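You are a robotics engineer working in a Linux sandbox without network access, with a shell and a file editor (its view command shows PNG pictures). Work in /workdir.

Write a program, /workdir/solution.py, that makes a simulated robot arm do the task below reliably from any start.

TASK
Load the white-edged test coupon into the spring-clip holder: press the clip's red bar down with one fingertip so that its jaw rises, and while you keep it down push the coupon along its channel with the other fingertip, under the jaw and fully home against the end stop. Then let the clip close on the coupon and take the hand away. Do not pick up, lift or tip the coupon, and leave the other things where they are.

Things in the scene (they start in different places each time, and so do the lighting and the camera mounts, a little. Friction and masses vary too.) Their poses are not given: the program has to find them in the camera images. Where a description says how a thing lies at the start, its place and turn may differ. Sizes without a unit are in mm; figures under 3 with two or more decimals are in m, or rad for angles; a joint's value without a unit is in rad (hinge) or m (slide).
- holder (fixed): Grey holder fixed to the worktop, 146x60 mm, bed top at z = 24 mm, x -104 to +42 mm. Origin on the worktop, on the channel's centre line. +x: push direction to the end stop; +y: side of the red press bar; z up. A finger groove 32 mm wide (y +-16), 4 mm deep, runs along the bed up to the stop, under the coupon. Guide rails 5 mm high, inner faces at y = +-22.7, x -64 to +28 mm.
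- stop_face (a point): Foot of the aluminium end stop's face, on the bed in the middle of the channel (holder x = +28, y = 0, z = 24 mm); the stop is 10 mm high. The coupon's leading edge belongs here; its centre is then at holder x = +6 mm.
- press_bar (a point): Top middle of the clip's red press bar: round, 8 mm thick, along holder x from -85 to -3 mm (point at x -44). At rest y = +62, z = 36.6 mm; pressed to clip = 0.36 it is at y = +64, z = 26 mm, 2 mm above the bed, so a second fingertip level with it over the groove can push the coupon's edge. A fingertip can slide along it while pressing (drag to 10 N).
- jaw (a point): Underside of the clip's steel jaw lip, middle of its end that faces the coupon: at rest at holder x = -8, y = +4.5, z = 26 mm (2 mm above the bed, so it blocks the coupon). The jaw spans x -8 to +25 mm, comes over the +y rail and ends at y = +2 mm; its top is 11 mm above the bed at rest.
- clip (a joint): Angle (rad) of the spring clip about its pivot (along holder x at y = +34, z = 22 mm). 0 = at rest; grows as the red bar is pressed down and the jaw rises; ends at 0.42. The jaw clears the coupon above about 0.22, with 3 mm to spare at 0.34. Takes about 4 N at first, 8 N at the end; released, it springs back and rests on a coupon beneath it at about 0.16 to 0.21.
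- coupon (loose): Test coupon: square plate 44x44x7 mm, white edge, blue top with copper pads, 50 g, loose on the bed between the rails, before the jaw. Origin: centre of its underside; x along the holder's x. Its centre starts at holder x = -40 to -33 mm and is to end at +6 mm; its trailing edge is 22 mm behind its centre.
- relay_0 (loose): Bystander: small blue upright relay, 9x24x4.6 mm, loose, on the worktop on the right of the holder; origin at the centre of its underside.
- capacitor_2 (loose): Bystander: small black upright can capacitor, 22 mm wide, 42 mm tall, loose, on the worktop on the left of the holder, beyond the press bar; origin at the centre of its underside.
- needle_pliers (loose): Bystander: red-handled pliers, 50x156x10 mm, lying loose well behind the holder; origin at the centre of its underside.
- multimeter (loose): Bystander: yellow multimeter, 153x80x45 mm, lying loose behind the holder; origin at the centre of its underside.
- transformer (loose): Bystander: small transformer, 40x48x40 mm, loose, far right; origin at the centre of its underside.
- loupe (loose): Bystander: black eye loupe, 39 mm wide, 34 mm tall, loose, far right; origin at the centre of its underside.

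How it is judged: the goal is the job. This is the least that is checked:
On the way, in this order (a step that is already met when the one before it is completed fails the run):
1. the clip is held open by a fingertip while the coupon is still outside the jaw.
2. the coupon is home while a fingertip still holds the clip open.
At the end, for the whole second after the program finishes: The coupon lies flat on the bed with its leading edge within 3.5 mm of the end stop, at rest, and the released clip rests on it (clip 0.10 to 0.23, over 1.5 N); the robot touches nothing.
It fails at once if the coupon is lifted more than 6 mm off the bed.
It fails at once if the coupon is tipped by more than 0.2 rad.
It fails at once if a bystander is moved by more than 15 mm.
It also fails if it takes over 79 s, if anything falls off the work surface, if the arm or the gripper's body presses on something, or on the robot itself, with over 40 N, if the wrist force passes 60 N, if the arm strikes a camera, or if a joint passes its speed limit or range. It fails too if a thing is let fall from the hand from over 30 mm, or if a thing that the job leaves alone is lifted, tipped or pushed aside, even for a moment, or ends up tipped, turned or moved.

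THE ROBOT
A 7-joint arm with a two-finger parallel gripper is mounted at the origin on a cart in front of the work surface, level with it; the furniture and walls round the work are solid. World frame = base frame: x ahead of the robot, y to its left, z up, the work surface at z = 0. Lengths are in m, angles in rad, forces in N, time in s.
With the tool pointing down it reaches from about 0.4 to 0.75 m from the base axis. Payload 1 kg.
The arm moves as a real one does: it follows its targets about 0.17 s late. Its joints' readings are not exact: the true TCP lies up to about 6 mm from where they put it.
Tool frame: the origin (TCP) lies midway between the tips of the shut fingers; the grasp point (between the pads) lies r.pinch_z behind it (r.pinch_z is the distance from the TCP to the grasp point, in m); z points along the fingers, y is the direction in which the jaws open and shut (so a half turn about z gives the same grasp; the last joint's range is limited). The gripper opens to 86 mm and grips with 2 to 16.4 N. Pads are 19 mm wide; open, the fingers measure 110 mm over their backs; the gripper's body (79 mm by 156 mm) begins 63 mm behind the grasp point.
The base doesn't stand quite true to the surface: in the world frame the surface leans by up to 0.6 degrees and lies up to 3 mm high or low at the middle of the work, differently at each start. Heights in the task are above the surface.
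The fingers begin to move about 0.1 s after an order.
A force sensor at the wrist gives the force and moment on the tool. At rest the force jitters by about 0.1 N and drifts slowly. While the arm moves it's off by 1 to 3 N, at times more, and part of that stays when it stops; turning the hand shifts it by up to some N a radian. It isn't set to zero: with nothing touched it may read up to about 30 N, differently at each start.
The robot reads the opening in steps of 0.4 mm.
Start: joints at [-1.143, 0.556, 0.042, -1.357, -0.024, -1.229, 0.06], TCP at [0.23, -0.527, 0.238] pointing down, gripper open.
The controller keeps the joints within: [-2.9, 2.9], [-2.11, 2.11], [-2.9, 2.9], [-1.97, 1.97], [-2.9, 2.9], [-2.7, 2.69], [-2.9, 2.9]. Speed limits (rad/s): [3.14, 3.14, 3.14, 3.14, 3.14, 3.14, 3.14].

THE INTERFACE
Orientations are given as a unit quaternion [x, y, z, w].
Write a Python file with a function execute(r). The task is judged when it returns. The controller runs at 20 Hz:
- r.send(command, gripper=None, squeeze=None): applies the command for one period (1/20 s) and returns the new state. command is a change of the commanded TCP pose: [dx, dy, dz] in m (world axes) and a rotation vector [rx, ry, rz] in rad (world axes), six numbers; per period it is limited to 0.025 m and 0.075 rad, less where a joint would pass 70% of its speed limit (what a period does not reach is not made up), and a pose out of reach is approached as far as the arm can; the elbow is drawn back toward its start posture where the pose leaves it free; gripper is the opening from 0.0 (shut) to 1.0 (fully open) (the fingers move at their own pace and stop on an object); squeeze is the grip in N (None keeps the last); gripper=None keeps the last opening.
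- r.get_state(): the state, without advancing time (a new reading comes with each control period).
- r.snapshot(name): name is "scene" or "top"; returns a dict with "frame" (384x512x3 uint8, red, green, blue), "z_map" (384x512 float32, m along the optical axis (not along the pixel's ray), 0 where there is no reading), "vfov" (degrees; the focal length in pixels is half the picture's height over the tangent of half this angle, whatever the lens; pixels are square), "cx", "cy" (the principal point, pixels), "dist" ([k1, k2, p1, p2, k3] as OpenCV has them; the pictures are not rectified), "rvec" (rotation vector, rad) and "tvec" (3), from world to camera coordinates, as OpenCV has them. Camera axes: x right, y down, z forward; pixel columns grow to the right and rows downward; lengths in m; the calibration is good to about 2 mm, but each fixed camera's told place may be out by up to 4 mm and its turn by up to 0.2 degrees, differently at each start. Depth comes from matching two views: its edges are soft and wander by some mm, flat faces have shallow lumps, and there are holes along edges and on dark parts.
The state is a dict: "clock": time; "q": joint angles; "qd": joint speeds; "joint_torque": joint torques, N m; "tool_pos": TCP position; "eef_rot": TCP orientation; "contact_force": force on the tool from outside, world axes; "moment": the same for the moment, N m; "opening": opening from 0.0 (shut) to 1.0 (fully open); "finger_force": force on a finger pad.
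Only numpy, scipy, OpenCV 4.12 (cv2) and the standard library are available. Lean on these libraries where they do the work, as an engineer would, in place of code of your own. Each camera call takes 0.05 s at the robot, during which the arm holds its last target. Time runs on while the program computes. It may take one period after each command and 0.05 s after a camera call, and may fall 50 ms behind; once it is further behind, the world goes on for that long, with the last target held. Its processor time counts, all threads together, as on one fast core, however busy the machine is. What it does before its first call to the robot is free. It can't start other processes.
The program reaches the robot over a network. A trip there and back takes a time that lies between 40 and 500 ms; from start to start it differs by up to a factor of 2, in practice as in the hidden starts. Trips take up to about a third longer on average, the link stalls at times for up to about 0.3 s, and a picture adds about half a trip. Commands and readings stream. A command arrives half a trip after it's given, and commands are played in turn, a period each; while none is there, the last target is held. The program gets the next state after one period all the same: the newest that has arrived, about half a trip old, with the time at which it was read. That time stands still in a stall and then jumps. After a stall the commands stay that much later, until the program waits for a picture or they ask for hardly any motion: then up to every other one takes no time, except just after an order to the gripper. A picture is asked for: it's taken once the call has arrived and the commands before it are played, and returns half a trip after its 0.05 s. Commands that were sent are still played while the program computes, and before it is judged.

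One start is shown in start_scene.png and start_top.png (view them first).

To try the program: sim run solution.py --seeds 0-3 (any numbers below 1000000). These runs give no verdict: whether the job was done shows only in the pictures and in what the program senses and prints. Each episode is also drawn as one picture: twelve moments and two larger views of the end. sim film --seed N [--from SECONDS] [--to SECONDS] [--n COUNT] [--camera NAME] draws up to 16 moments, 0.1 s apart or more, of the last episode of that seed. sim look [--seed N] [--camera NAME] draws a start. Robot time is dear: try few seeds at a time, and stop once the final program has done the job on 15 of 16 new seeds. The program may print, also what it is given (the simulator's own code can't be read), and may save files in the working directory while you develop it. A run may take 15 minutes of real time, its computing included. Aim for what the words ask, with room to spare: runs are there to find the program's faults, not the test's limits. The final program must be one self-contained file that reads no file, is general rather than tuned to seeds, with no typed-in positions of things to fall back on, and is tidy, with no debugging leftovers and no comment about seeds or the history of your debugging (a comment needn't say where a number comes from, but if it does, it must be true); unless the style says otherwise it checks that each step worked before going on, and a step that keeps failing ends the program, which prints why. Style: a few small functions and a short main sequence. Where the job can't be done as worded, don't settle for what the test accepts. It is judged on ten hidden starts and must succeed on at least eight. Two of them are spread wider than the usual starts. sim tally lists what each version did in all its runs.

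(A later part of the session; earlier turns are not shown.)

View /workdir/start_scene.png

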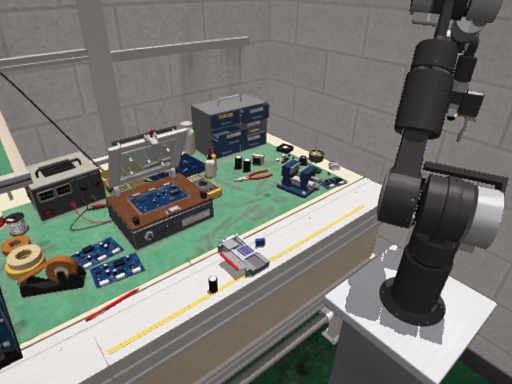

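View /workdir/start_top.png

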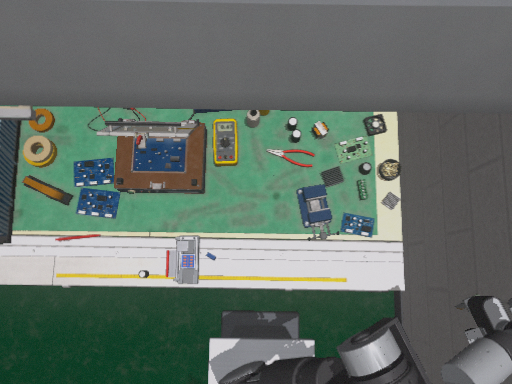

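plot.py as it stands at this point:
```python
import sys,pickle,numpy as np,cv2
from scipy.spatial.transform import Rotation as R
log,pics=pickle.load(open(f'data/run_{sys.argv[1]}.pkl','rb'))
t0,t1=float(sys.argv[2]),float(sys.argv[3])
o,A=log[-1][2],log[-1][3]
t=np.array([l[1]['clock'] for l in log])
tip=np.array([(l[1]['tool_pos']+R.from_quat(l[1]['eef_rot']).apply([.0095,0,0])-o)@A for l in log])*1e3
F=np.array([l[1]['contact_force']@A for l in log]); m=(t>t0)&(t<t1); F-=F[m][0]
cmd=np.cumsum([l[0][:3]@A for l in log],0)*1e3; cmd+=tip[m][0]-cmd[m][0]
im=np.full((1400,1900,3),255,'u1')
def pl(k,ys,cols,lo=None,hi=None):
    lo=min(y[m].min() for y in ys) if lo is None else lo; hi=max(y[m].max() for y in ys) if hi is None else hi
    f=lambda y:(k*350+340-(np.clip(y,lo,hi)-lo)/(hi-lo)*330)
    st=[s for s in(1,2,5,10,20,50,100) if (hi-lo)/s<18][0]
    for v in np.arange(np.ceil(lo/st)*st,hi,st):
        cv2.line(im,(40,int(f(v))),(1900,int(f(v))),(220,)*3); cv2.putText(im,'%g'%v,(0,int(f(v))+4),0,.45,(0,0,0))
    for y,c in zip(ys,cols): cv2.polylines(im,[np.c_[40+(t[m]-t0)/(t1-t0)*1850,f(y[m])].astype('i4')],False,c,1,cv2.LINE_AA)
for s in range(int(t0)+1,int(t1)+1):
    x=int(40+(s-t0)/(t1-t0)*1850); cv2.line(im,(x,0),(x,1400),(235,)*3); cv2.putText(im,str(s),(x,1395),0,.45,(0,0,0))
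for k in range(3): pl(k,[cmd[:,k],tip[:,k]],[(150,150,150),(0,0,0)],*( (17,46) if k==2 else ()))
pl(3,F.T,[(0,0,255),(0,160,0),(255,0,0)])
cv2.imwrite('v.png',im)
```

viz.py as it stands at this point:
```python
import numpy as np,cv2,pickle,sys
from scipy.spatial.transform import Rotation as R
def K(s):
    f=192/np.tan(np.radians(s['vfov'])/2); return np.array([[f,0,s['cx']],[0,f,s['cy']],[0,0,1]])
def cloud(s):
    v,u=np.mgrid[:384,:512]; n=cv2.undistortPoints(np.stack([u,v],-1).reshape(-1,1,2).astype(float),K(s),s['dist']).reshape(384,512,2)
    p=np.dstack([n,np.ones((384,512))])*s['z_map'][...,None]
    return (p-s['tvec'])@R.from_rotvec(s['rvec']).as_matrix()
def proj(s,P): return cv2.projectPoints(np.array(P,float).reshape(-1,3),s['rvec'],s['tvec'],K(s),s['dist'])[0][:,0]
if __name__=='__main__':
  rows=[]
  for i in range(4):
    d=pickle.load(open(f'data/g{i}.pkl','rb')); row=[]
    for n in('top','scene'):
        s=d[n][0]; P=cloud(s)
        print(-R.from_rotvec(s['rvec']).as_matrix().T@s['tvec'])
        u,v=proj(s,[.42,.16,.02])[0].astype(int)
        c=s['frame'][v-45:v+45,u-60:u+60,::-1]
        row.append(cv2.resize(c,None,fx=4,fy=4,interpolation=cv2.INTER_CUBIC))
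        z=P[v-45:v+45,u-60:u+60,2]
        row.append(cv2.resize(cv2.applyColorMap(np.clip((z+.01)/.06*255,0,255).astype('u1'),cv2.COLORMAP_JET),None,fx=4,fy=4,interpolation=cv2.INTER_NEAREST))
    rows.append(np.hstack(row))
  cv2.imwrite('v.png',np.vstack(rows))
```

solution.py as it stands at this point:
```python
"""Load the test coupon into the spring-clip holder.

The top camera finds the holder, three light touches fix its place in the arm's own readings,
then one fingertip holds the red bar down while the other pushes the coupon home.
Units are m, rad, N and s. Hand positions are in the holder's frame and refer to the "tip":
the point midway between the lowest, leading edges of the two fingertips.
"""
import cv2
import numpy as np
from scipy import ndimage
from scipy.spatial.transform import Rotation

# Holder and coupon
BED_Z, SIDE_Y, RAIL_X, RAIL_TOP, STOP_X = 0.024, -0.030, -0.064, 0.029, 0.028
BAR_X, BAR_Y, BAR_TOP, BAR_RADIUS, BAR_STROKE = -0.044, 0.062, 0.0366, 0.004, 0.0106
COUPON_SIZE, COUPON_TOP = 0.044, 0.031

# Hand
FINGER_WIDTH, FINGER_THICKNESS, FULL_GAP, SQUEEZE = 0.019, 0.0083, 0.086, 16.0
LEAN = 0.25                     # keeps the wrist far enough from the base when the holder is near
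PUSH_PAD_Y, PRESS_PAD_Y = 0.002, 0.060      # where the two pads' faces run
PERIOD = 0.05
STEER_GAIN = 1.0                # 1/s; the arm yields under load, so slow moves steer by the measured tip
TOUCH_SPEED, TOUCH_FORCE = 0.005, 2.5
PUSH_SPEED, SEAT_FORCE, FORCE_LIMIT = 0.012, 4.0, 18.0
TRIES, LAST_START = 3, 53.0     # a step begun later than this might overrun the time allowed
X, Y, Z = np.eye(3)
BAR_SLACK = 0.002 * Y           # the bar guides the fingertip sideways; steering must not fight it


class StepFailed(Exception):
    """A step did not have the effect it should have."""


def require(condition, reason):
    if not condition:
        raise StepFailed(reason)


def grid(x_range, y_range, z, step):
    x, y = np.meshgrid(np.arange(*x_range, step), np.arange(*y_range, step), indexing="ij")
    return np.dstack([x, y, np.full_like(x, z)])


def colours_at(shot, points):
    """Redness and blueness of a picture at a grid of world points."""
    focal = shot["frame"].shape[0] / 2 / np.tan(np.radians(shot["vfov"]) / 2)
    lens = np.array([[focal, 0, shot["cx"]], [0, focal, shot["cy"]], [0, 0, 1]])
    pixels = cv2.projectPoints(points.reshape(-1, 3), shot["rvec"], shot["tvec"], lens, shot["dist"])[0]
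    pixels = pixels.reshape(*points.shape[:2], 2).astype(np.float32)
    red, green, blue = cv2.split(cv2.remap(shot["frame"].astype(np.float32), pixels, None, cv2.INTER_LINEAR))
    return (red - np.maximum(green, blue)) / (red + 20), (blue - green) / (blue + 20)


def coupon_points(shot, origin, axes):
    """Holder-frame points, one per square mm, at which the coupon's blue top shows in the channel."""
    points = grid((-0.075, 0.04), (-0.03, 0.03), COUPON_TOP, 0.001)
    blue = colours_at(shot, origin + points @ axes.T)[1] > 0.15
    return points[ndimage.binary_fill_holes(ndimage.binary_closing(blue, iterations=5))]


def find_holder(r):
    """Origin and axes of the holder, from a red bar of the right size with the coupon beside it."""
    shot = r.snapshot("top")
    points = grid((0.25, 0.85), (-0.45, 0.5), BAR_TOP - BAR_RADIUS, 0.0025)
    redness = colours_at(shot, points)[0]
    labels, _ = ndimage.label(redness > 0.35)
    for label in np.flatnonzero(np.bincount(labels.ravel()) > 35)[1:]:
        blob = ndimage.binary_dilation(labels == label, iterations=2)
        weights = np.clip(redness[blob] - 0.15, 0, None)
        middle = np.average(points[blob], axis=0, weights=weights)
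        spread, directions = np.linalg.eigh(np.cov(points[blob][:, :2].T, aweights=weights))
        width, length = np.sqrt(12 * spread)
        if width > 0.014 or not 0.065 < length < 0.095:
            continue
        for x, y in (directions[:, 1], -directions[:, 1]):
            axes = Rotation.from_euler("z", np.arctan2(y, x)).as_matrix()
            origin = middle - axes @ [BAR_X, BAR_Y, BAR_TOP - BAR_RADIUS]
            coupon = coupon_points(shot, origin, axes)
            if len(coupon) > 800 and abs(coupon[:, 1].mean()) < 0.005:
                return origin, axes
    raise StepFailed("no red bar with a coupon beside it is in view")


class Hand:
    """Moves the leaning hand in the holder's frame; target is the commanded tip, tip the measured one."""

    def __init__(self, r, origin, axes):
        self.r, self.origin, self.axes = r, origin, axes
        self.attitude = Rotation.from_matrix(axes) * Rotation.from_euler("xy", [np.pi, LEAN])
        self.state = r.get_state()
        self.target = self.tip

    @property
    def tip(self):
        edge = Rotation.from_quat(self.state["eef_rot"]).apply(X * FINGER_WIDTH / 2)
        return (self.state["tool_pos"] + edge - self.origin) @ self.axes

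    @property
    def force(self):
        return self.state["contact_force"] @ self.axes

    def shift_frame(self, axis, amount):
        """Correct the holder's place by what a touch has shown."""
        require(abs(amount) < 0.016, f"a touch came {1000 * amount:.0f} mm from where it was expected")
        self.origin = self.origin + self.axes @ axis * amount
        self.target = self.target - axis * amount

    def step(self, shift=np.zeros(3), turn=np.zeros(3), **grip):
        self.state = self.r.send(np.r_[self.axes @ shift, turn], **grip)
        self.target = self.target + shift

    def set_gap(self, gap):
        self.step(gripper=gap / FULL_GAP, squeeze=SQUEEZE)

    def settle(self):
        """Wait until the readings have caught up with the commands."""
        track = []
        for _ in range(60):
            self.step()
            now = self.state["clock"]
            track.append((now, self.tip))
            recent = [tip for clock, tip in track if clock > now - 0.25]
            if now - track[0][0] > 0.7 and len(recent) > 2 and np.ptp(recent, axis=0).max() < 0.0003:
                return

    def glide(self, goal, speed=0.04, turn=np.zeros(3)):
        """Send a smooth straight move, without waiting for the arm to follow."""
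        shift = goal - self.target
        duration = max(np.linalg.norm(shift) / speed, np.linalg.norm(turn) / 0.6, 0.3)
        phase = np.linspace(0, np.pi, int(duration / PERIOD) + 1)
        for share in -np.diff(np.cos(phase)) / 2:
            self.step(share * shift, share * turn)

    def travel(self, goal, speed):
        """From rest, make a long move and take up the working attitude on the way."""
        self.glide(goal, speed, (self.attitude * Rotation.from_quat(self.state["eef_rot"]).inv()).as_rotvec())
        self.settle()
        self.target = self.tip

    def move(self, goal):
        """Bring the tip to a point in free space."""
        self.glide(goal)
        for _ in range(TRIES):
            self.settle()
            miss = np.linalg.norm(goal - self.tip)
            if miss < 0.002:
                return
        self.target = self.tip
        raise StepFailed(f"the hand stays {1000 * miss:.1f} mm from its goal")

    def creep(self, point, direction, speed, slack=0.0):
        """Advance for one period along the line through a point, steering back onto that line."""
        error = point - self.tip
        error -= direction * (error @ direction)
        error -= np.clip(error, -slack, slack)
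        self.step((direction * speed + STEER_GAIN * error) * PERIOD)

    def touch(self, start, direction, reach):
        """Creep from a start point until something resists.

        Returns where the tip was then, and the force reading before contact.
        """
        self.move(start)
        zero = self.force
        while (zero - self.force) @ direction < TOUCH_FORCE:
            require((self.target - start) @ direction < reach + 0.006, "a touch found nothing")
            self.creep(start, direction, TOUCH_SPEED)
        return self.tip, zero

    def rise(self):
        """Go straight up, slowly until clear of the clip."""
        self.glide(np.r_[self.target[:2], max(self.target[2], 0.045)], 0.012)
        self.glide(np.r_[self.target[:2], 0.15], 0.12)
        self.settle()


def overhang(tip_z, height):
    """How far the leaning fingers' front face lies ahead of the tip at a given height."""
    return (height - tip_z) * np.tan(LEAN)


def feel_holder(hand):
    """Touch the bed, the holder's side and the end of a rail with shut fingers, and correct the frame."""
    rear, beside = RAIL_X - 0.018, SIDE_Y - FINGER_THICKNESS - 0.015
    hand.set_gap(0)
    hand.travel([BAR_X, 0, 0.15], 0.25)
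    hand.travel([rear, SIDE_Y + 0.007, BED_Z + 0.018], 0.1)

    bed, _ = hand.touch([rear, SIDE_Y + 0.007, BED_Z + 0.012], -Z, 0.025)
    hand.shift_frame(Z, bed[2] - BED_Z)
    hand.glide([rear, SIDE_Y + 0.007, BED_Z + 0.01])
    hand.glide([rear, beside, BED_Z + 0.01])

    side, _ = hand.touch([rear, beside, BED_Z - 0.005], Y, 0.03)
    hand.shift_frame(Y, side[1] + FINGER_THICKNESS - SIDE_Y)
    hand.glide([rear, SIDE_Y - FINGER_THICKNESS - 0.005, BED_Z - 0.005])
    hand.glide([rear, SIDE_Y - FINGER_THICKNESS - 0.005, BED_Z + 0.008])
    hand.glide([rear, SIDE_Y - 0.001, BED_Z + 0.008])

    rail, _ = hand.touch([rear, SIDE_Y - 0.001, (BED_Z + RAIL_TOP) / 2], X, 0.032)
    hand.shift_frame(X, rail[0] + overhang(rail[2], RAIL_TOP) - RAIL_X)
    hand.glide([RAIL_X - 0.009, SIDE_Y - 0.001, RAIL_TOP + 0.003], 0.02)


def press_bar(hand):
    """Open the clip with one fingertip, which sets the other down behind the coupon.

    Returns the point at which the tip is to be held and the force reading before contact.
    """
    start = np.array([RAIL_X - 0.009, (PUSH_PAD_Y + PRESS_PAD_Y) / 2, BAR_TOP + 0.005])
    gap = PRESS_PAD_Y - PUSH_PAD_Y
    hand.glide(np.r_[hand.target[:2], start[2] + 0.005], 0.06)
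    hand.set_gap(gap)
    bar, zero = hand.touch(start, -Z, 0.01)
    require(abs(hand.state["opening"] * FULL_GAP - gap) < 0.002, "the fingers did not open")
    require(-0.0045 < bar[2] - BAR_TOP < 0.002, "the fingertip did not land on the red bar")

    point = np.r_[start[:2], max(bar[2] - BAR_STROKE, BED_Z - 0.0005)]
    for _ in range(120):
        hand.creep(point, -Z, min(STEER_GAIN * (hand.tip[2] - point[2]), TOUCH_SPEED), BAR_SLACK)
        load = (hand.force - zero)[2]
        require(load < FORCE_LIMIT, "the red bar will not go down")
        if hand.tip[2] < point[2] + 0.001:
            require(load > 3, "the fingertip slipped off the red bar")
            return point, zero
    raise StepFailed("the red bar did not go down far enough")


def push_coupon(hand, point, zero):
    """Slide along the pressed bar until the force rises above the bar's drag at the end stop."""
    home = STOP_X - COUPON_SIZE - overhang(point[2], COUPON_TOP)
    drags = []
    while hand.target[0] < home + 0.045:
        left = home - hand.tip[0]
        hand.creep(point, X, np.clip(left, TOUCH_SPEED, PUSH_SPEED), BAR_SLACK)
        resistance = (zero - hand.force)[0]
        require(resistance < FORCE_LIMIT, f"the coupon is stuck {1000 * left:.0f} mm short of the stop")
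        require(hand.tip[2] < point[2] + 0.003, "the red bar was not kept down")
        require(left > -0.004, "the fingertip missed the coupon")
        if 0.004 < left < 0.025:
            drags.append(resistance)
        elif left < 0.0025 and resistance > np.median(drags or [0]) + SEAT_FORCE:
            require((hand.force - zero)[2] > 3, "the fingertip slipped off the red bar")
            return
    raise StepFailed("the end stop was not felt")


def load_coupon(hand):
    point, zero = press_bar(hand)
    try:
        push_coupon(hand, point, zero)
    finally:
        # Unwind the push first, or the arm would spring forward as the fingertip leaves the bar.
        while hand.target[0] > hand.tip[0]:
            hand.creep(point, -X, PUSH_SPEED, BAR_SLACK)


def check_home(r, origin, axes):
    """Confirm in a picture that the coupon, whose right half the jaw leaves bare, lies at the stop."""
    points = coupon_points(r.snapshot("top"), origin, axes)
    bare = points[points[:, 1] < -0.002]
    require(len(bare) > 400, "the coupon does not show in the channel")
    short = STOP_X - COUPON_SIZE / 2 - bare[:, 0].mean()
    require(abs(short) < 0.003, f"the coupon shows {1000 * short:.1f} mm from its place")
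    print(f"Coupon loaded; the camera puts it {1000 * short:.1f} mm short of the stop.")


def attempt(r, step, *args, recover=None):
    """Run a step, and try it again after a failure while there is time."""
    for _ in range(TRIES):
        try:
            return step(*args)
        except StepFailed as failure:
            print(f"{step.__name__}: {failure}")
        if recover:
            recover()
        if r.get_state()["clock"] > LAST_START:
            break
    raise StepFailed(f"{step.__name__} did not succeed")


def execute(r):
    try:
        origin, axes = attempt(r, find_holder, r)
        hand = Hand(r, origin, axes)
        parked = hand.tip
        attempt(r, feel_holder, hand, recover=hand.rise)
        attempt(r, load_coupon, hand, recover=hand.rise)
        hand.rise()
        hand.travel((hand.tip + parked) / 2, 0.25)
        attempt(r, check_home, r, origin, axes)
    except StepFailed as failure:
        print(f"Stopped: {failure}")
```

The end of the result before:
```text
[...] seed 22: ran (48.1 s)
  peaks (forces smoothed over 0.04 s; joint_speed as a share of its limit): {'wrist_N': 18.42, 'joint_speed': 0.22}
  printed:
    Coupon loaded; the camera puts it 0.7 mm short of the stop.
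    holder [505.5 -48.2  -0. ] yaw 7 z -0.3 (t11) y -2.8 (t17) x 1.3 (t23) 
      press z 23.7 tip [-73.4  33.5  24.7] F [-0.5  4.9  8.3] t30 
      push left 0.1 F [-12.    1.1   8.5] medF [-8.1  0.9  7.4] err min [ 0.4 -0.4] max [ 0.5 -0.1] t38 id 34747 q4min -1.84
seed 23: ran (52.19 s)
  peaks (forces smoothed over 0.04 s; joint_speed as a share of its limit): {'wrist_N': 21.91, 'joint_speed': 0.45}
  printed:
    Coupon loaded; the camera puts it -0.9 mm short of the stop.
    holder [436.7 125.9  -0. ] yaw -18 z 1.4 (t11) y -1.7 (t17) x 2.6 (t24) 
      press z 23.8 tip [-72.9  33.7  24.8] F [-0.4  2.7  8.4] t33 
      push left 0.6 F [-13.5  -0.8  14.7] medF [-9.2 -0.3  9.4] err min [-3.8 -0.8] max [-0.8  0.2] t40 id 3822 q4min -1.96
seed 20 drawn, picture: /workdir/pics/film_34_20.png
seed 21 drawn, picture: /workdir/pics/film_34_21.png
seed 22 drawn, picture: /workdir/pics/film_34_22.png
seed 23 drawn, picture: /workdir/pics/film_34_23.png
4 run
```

```bash
cd /workdir; python3 plot.py 3822 27 45; cat > ang.py <<'E'
from viz import *
from solution import colours_at
def bar(a): 
    c,s=np.cos(a),np.sin(a); return .034+.028*c+.0106*s,.022-.028*s+.0106*c
o=[]
for i in sys.argv[1:]:
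    log,pics=pickle.load(open(f'data/run_{i}.pkl','rb')); O,A=log[0][2],log[0][3]
    sc=[p for n,p in pics if n=='scene']; res=[]; row=[]
    cam=-R.from_rotvec(sc[0]['rvec']).as_matrix().T@sc[0]['tvec']; v=(cam-O)@A-[-.055,.062,.03]; n=np.array([0,-v[2],v[1]]); n/=np.linalg.norm(n)
    xs,ds=np.meshgrid(np.arange(-.07,-.04,.001),np.arange(-.025,.02,.0005),indexing='ij')
    for s in sc:
        P=xs[...,None]*[1,0,0]+[0,*bar(0)]+ds[...,None]*n
        w=np.clip(colours_at(s,O+P@A.T)[0]-.3,0,None); res.append((w*ds).sum()/w.sum())
        u,vv=proj(s,O+A@[-.03,.02,.03])[0].astype(int); row.append(cv2.resize(s['frame'][vv-30:vv+25,u-40:u+40,::-1],None,fx=7,fy=7,interpolation=cv2.INTER_CUBIC))
    aa=np.linspace(0,.6,61); d=[-(np.array([0,*bar(a)])-[0,*bar(0)])@n for a in aa]
    print(i,'clip held/end',np.round(np.interp(res[0]-np.array(res[1:]),d,aa),2)); o.append(np.hstack(row))
cv2.imwrite('e.png',np.vstack(o[:4]))
E
python3 ang.py 32314 16143 34747 3822
```

View /workdir/v.png

View /workdir/e.png

```text
32314 clip held/end [0.32 0.16]
16143 clip held/end [0.31 0.19]
34747 clip held/end [0.32 0.19]
3822 clip held/end [0.39 0.19]
```

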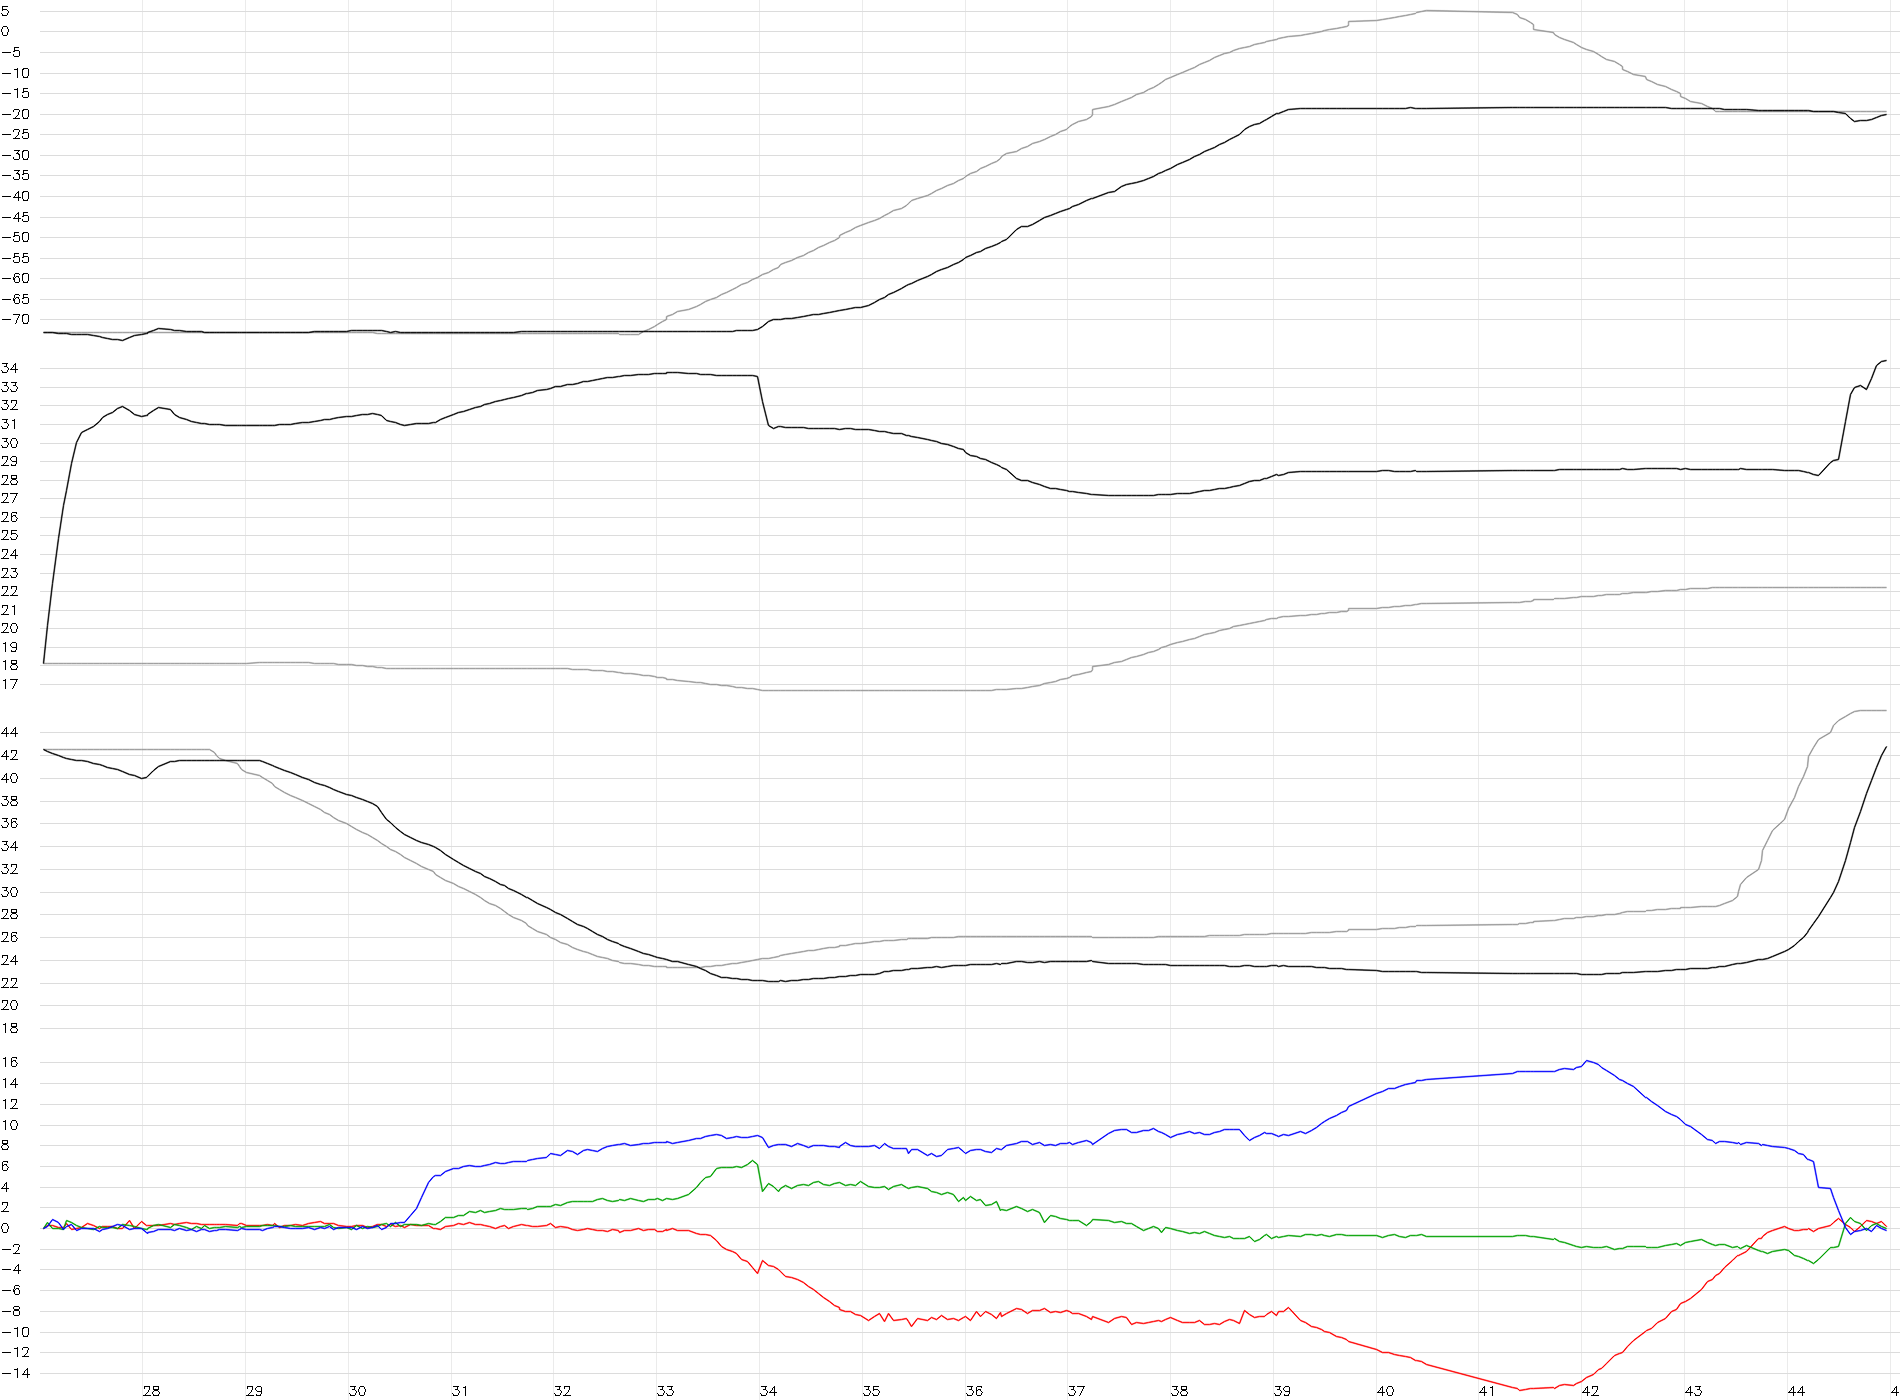

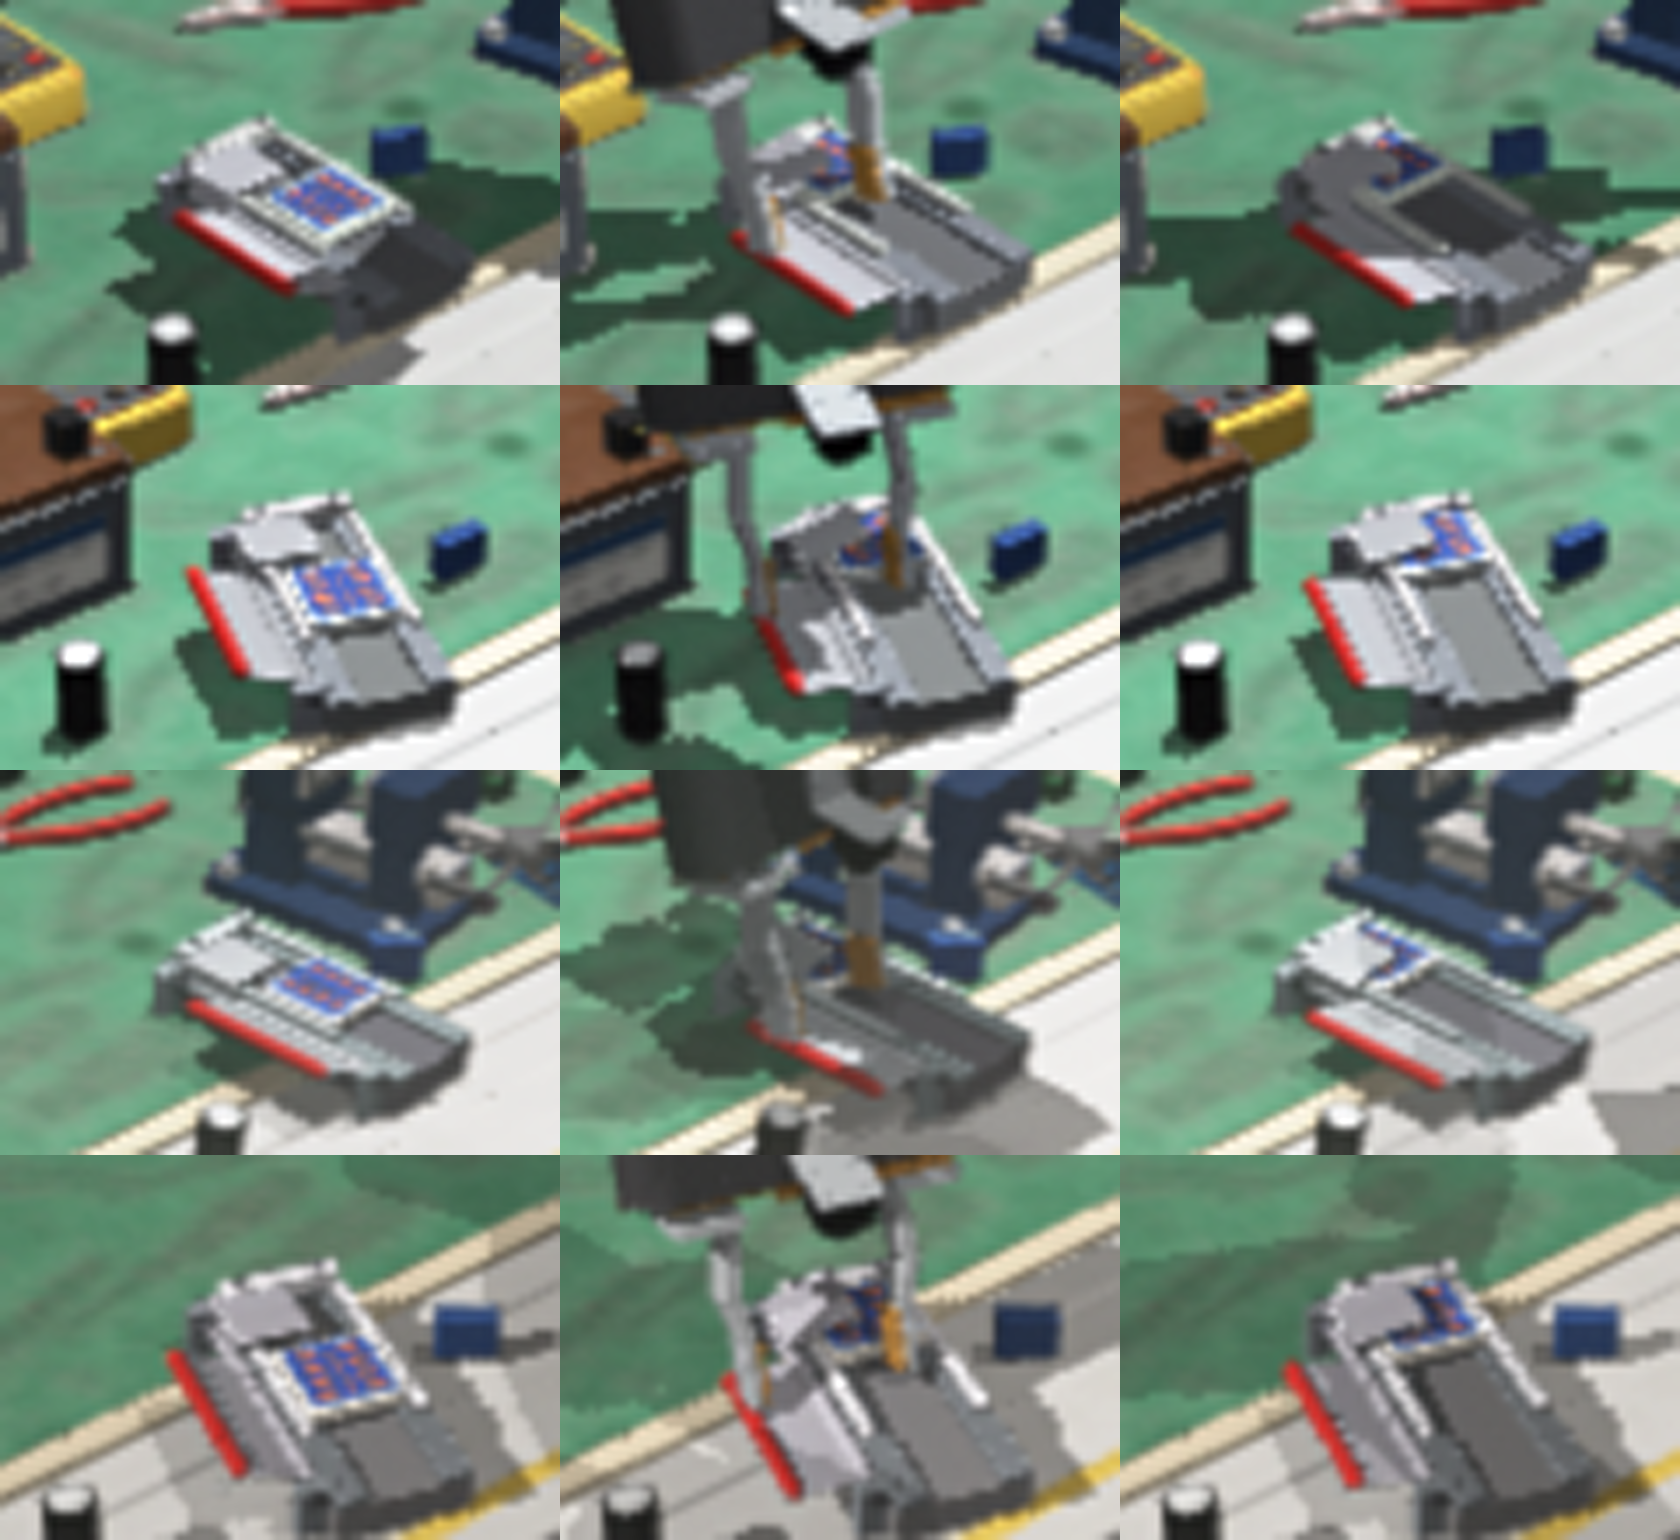

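```bash
cd /workdir; python3 - <<'E'
s=open('solution.py').read()
def rep(a,b):
    global s
    assert s.count(a)==1,a
    s=s.replace(a,b)
rep("BAR_SLACK = 0.002 * Y           # the bar guides the fingertip sideways; steering must not fight it\n","")
rep("speed, slack=0.0):","speed):")
rep("        error -= np.clip(error, -slack, slack)\n","")
rep("def press_bar(hand):",'''def ride_bar(hand, point, zero, direction, speed):
    """Creep for one period with a fingertip on the bar, giving way a little to its sideways push."""
    hand.creep(point + Y * SIDE_GIVE * (hand.force - zero)[1], direction, speed)


def press_bar(hand):''')
rep("hand.creep(point, -Z, min(STEER_GAIN * (hand.tip[2] - point[2]), TOUCH_SPEED), BAR_SLACK)","ride_bar(hand, point, zero, -Z, min(STEER_GAIN * (hand.tip[2] - point[2]), TOUCH_SPEED))")
rep("hand.creep(point, X, np.clip(left, TOUCH_SPEED, PUSH_SPEED), BAR_SLACK)","ride_bar(hand, point, zero, X, np.clip(STEER_GAIN * left, TOUCH_SPEED, PUSH_SPEED))")
rep("hand.creep(point, -X, PUSH_SPEED, BAR_SLACK)","ride_bar(hand, point, zero, -X, PUSH_SPEED)")
rep("max(bar[2] - BAR_STROKE, BED_Z - 0.0005)]","max(bar[2] - BAR_STROKE - TIP_SINK, BED_Z - 0.001)]")
rep("TOUCH_SPEED, TOUCH_FORCE =","SIDE_GIVE = 0.0007              # m/N, across the bar\nTIP_SINK = 0.0007               # allowance for the fingertip yielding on the bar under load\nTOUCH_SPEED, TOUCH_FORCE =")
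rep("        while hand.target[0] > hand.tip[0]:\n","        rest = hand.tip[0]\n        while hand.target[0] > rest:\n")
open('solution.py','w').write(s)
E
cat solution.py shim.py > dev.py; sim run dev.py --seeds 23-26 | tee o.txt;  python3 ang.py $(grep -oP 'id \K\d+' o.txt);  sim run dev.py --seeds 9 | tee o.txt;  python3 ang.py $(grep -oP 'id \K\d+' o.txt)
```

```text
seed 23: ran (52.84 s)
  peaks (forces smoothed over 0.04 s; joint_speed as a share of its limit): {'wrist_N': 23.06, 'joint_speed': 0.45}
  printed:
    Coupon loaded; the camera puts it -0.8 mm short of the stop.
    holder [436.7 125.9  -0. ] yaw -18 z 1.4 (t11) y -1.7 (t17) x 2.6 (t24) 
      press z 23.1 tip [-72.9  33.7  24.1] F [-0.6  3.1  8.7] t33 
      push left 0.6 F [-14.4   1.5  14.1] medF [-10.2   1.    8.1] err min [ 0.3 -0.5] max [0.7 0.4] t41 id 3822 q4min -1.96
seed 24: ran (49.88 s)
  peaks (forces smoothed over 0.04 s; joint_speed as a share of its limit): {'wrist_N': 21.53, 'joint_speed': 0.21}
  printed:
    Coupon loaded; the camera puts it -2.8 mm short of the stop.
    holder [614.5  20.2  -0. ] yaw 0 z 0.3 (t11) y -10.0 (t16) x 8.3 (t24) 
      press z 24.0 tip [-71.9  34.5  24.8] F [2.4 3.3 8.3] t32 
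      push left 0.2 F [-13.1   0.8   9.4] medF [-9.1  0.7  7.7] err min [ 0.1 -0.9] max [ 0.5 -0.1] t40 id 54903 q4min -1.68
seed 25: ran (50.1 s)
  peaks (forces smoothed over 0.04 s; joint_speed as a share of its limit): {'wrist_N': 21.35, 'joint_speed': 0.22}
  printed:
    Coupon loaded; the camera puts it 0.8 mm short of the stop.
    holder [531.8   0.6  -0. ] yaw -6 z 1.8 (t11) y -2.2 (t17) x 4.0 (t24) 
      press z 23.0 tip [-72.6  33.9  23.9] F [1.1 4.1 8.2] t31 
      push left -0.1 F [-13.3   0.3   9.1] medF [-9.6  0.6  7.6] err min [ 0.3 -0.8] max [0.6 0.1] t39 id 13659 q4min -1.78
seed 26: ran (51.13 s)
  peaks (forces smoothed over 0.04 s; joint_speed as a share of its limit): {'wrist_N': 20.44, 'joint_speed': 0.27}
  printed:
    Coupon loaded; the camera puts it 1.0 mm short of the stop.
    holder [474.3  63.6   0. ] yaw 10 z -1.9 (t12) y -7.1 (t17) x 3.7 (t24) 
      press z 23.0 tip [-73.  34.  24.] F [-0.4  3.3  8.3] t32 
      push left -0.1 F [-14.4   0.8   7.7] medF [-10.2   0.7   7.5] err min [ 0.3 -0.4] max [ 0.5 -0.1] t40 id 39049 q4min -1.93
seed 23 drawn, picture: /workdir/pics/film_38_23.png
seed 24 drawn, picture: /workdir/pics/film_38_24.png
seed 25 drawn, picture: /workdir/pics/film_38_25.png
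seed 26 drawn, picture: /workdir/pics/film_38_26.png
4 run
3822 clip held/end [0.41 0.19]
54903 clip held/end [0.35 0.19]
13659 clip held/end [0.34 0.19]
39049 clip held/end [0.31 0.18]
seed 9: ran (49.08 s)
  peaks (forces smoothed over 0.04 s; joint_speed as a share of its limit): {'wrist_N': 21.15, 'joint_speed': 0.21}
  printed:
    Coupon loaded; the camera puts it -1.2 mm short of the stop.
    holder [611.9  18.9  -0. ] yaw 12 z 0.1 (t11) y -4.9 (t17) x -3.4 (t23) 
      press z 23.0 tip [-73.2  34.2  23.8] F [-1.3  4.2  8.2] t31 
      push left 0.2 F [-14.    1.2   8.6] medF [-9.7  0.8  7.3] err min [ 0.3 -0.5] max [ 0.6 -0.1] t38 id 49665 q4min -1.69
seed 9 drawn, picture: /workdir/pics/film_39_9.png
1 run
49665 clip held/end [0.33 0.19]
```

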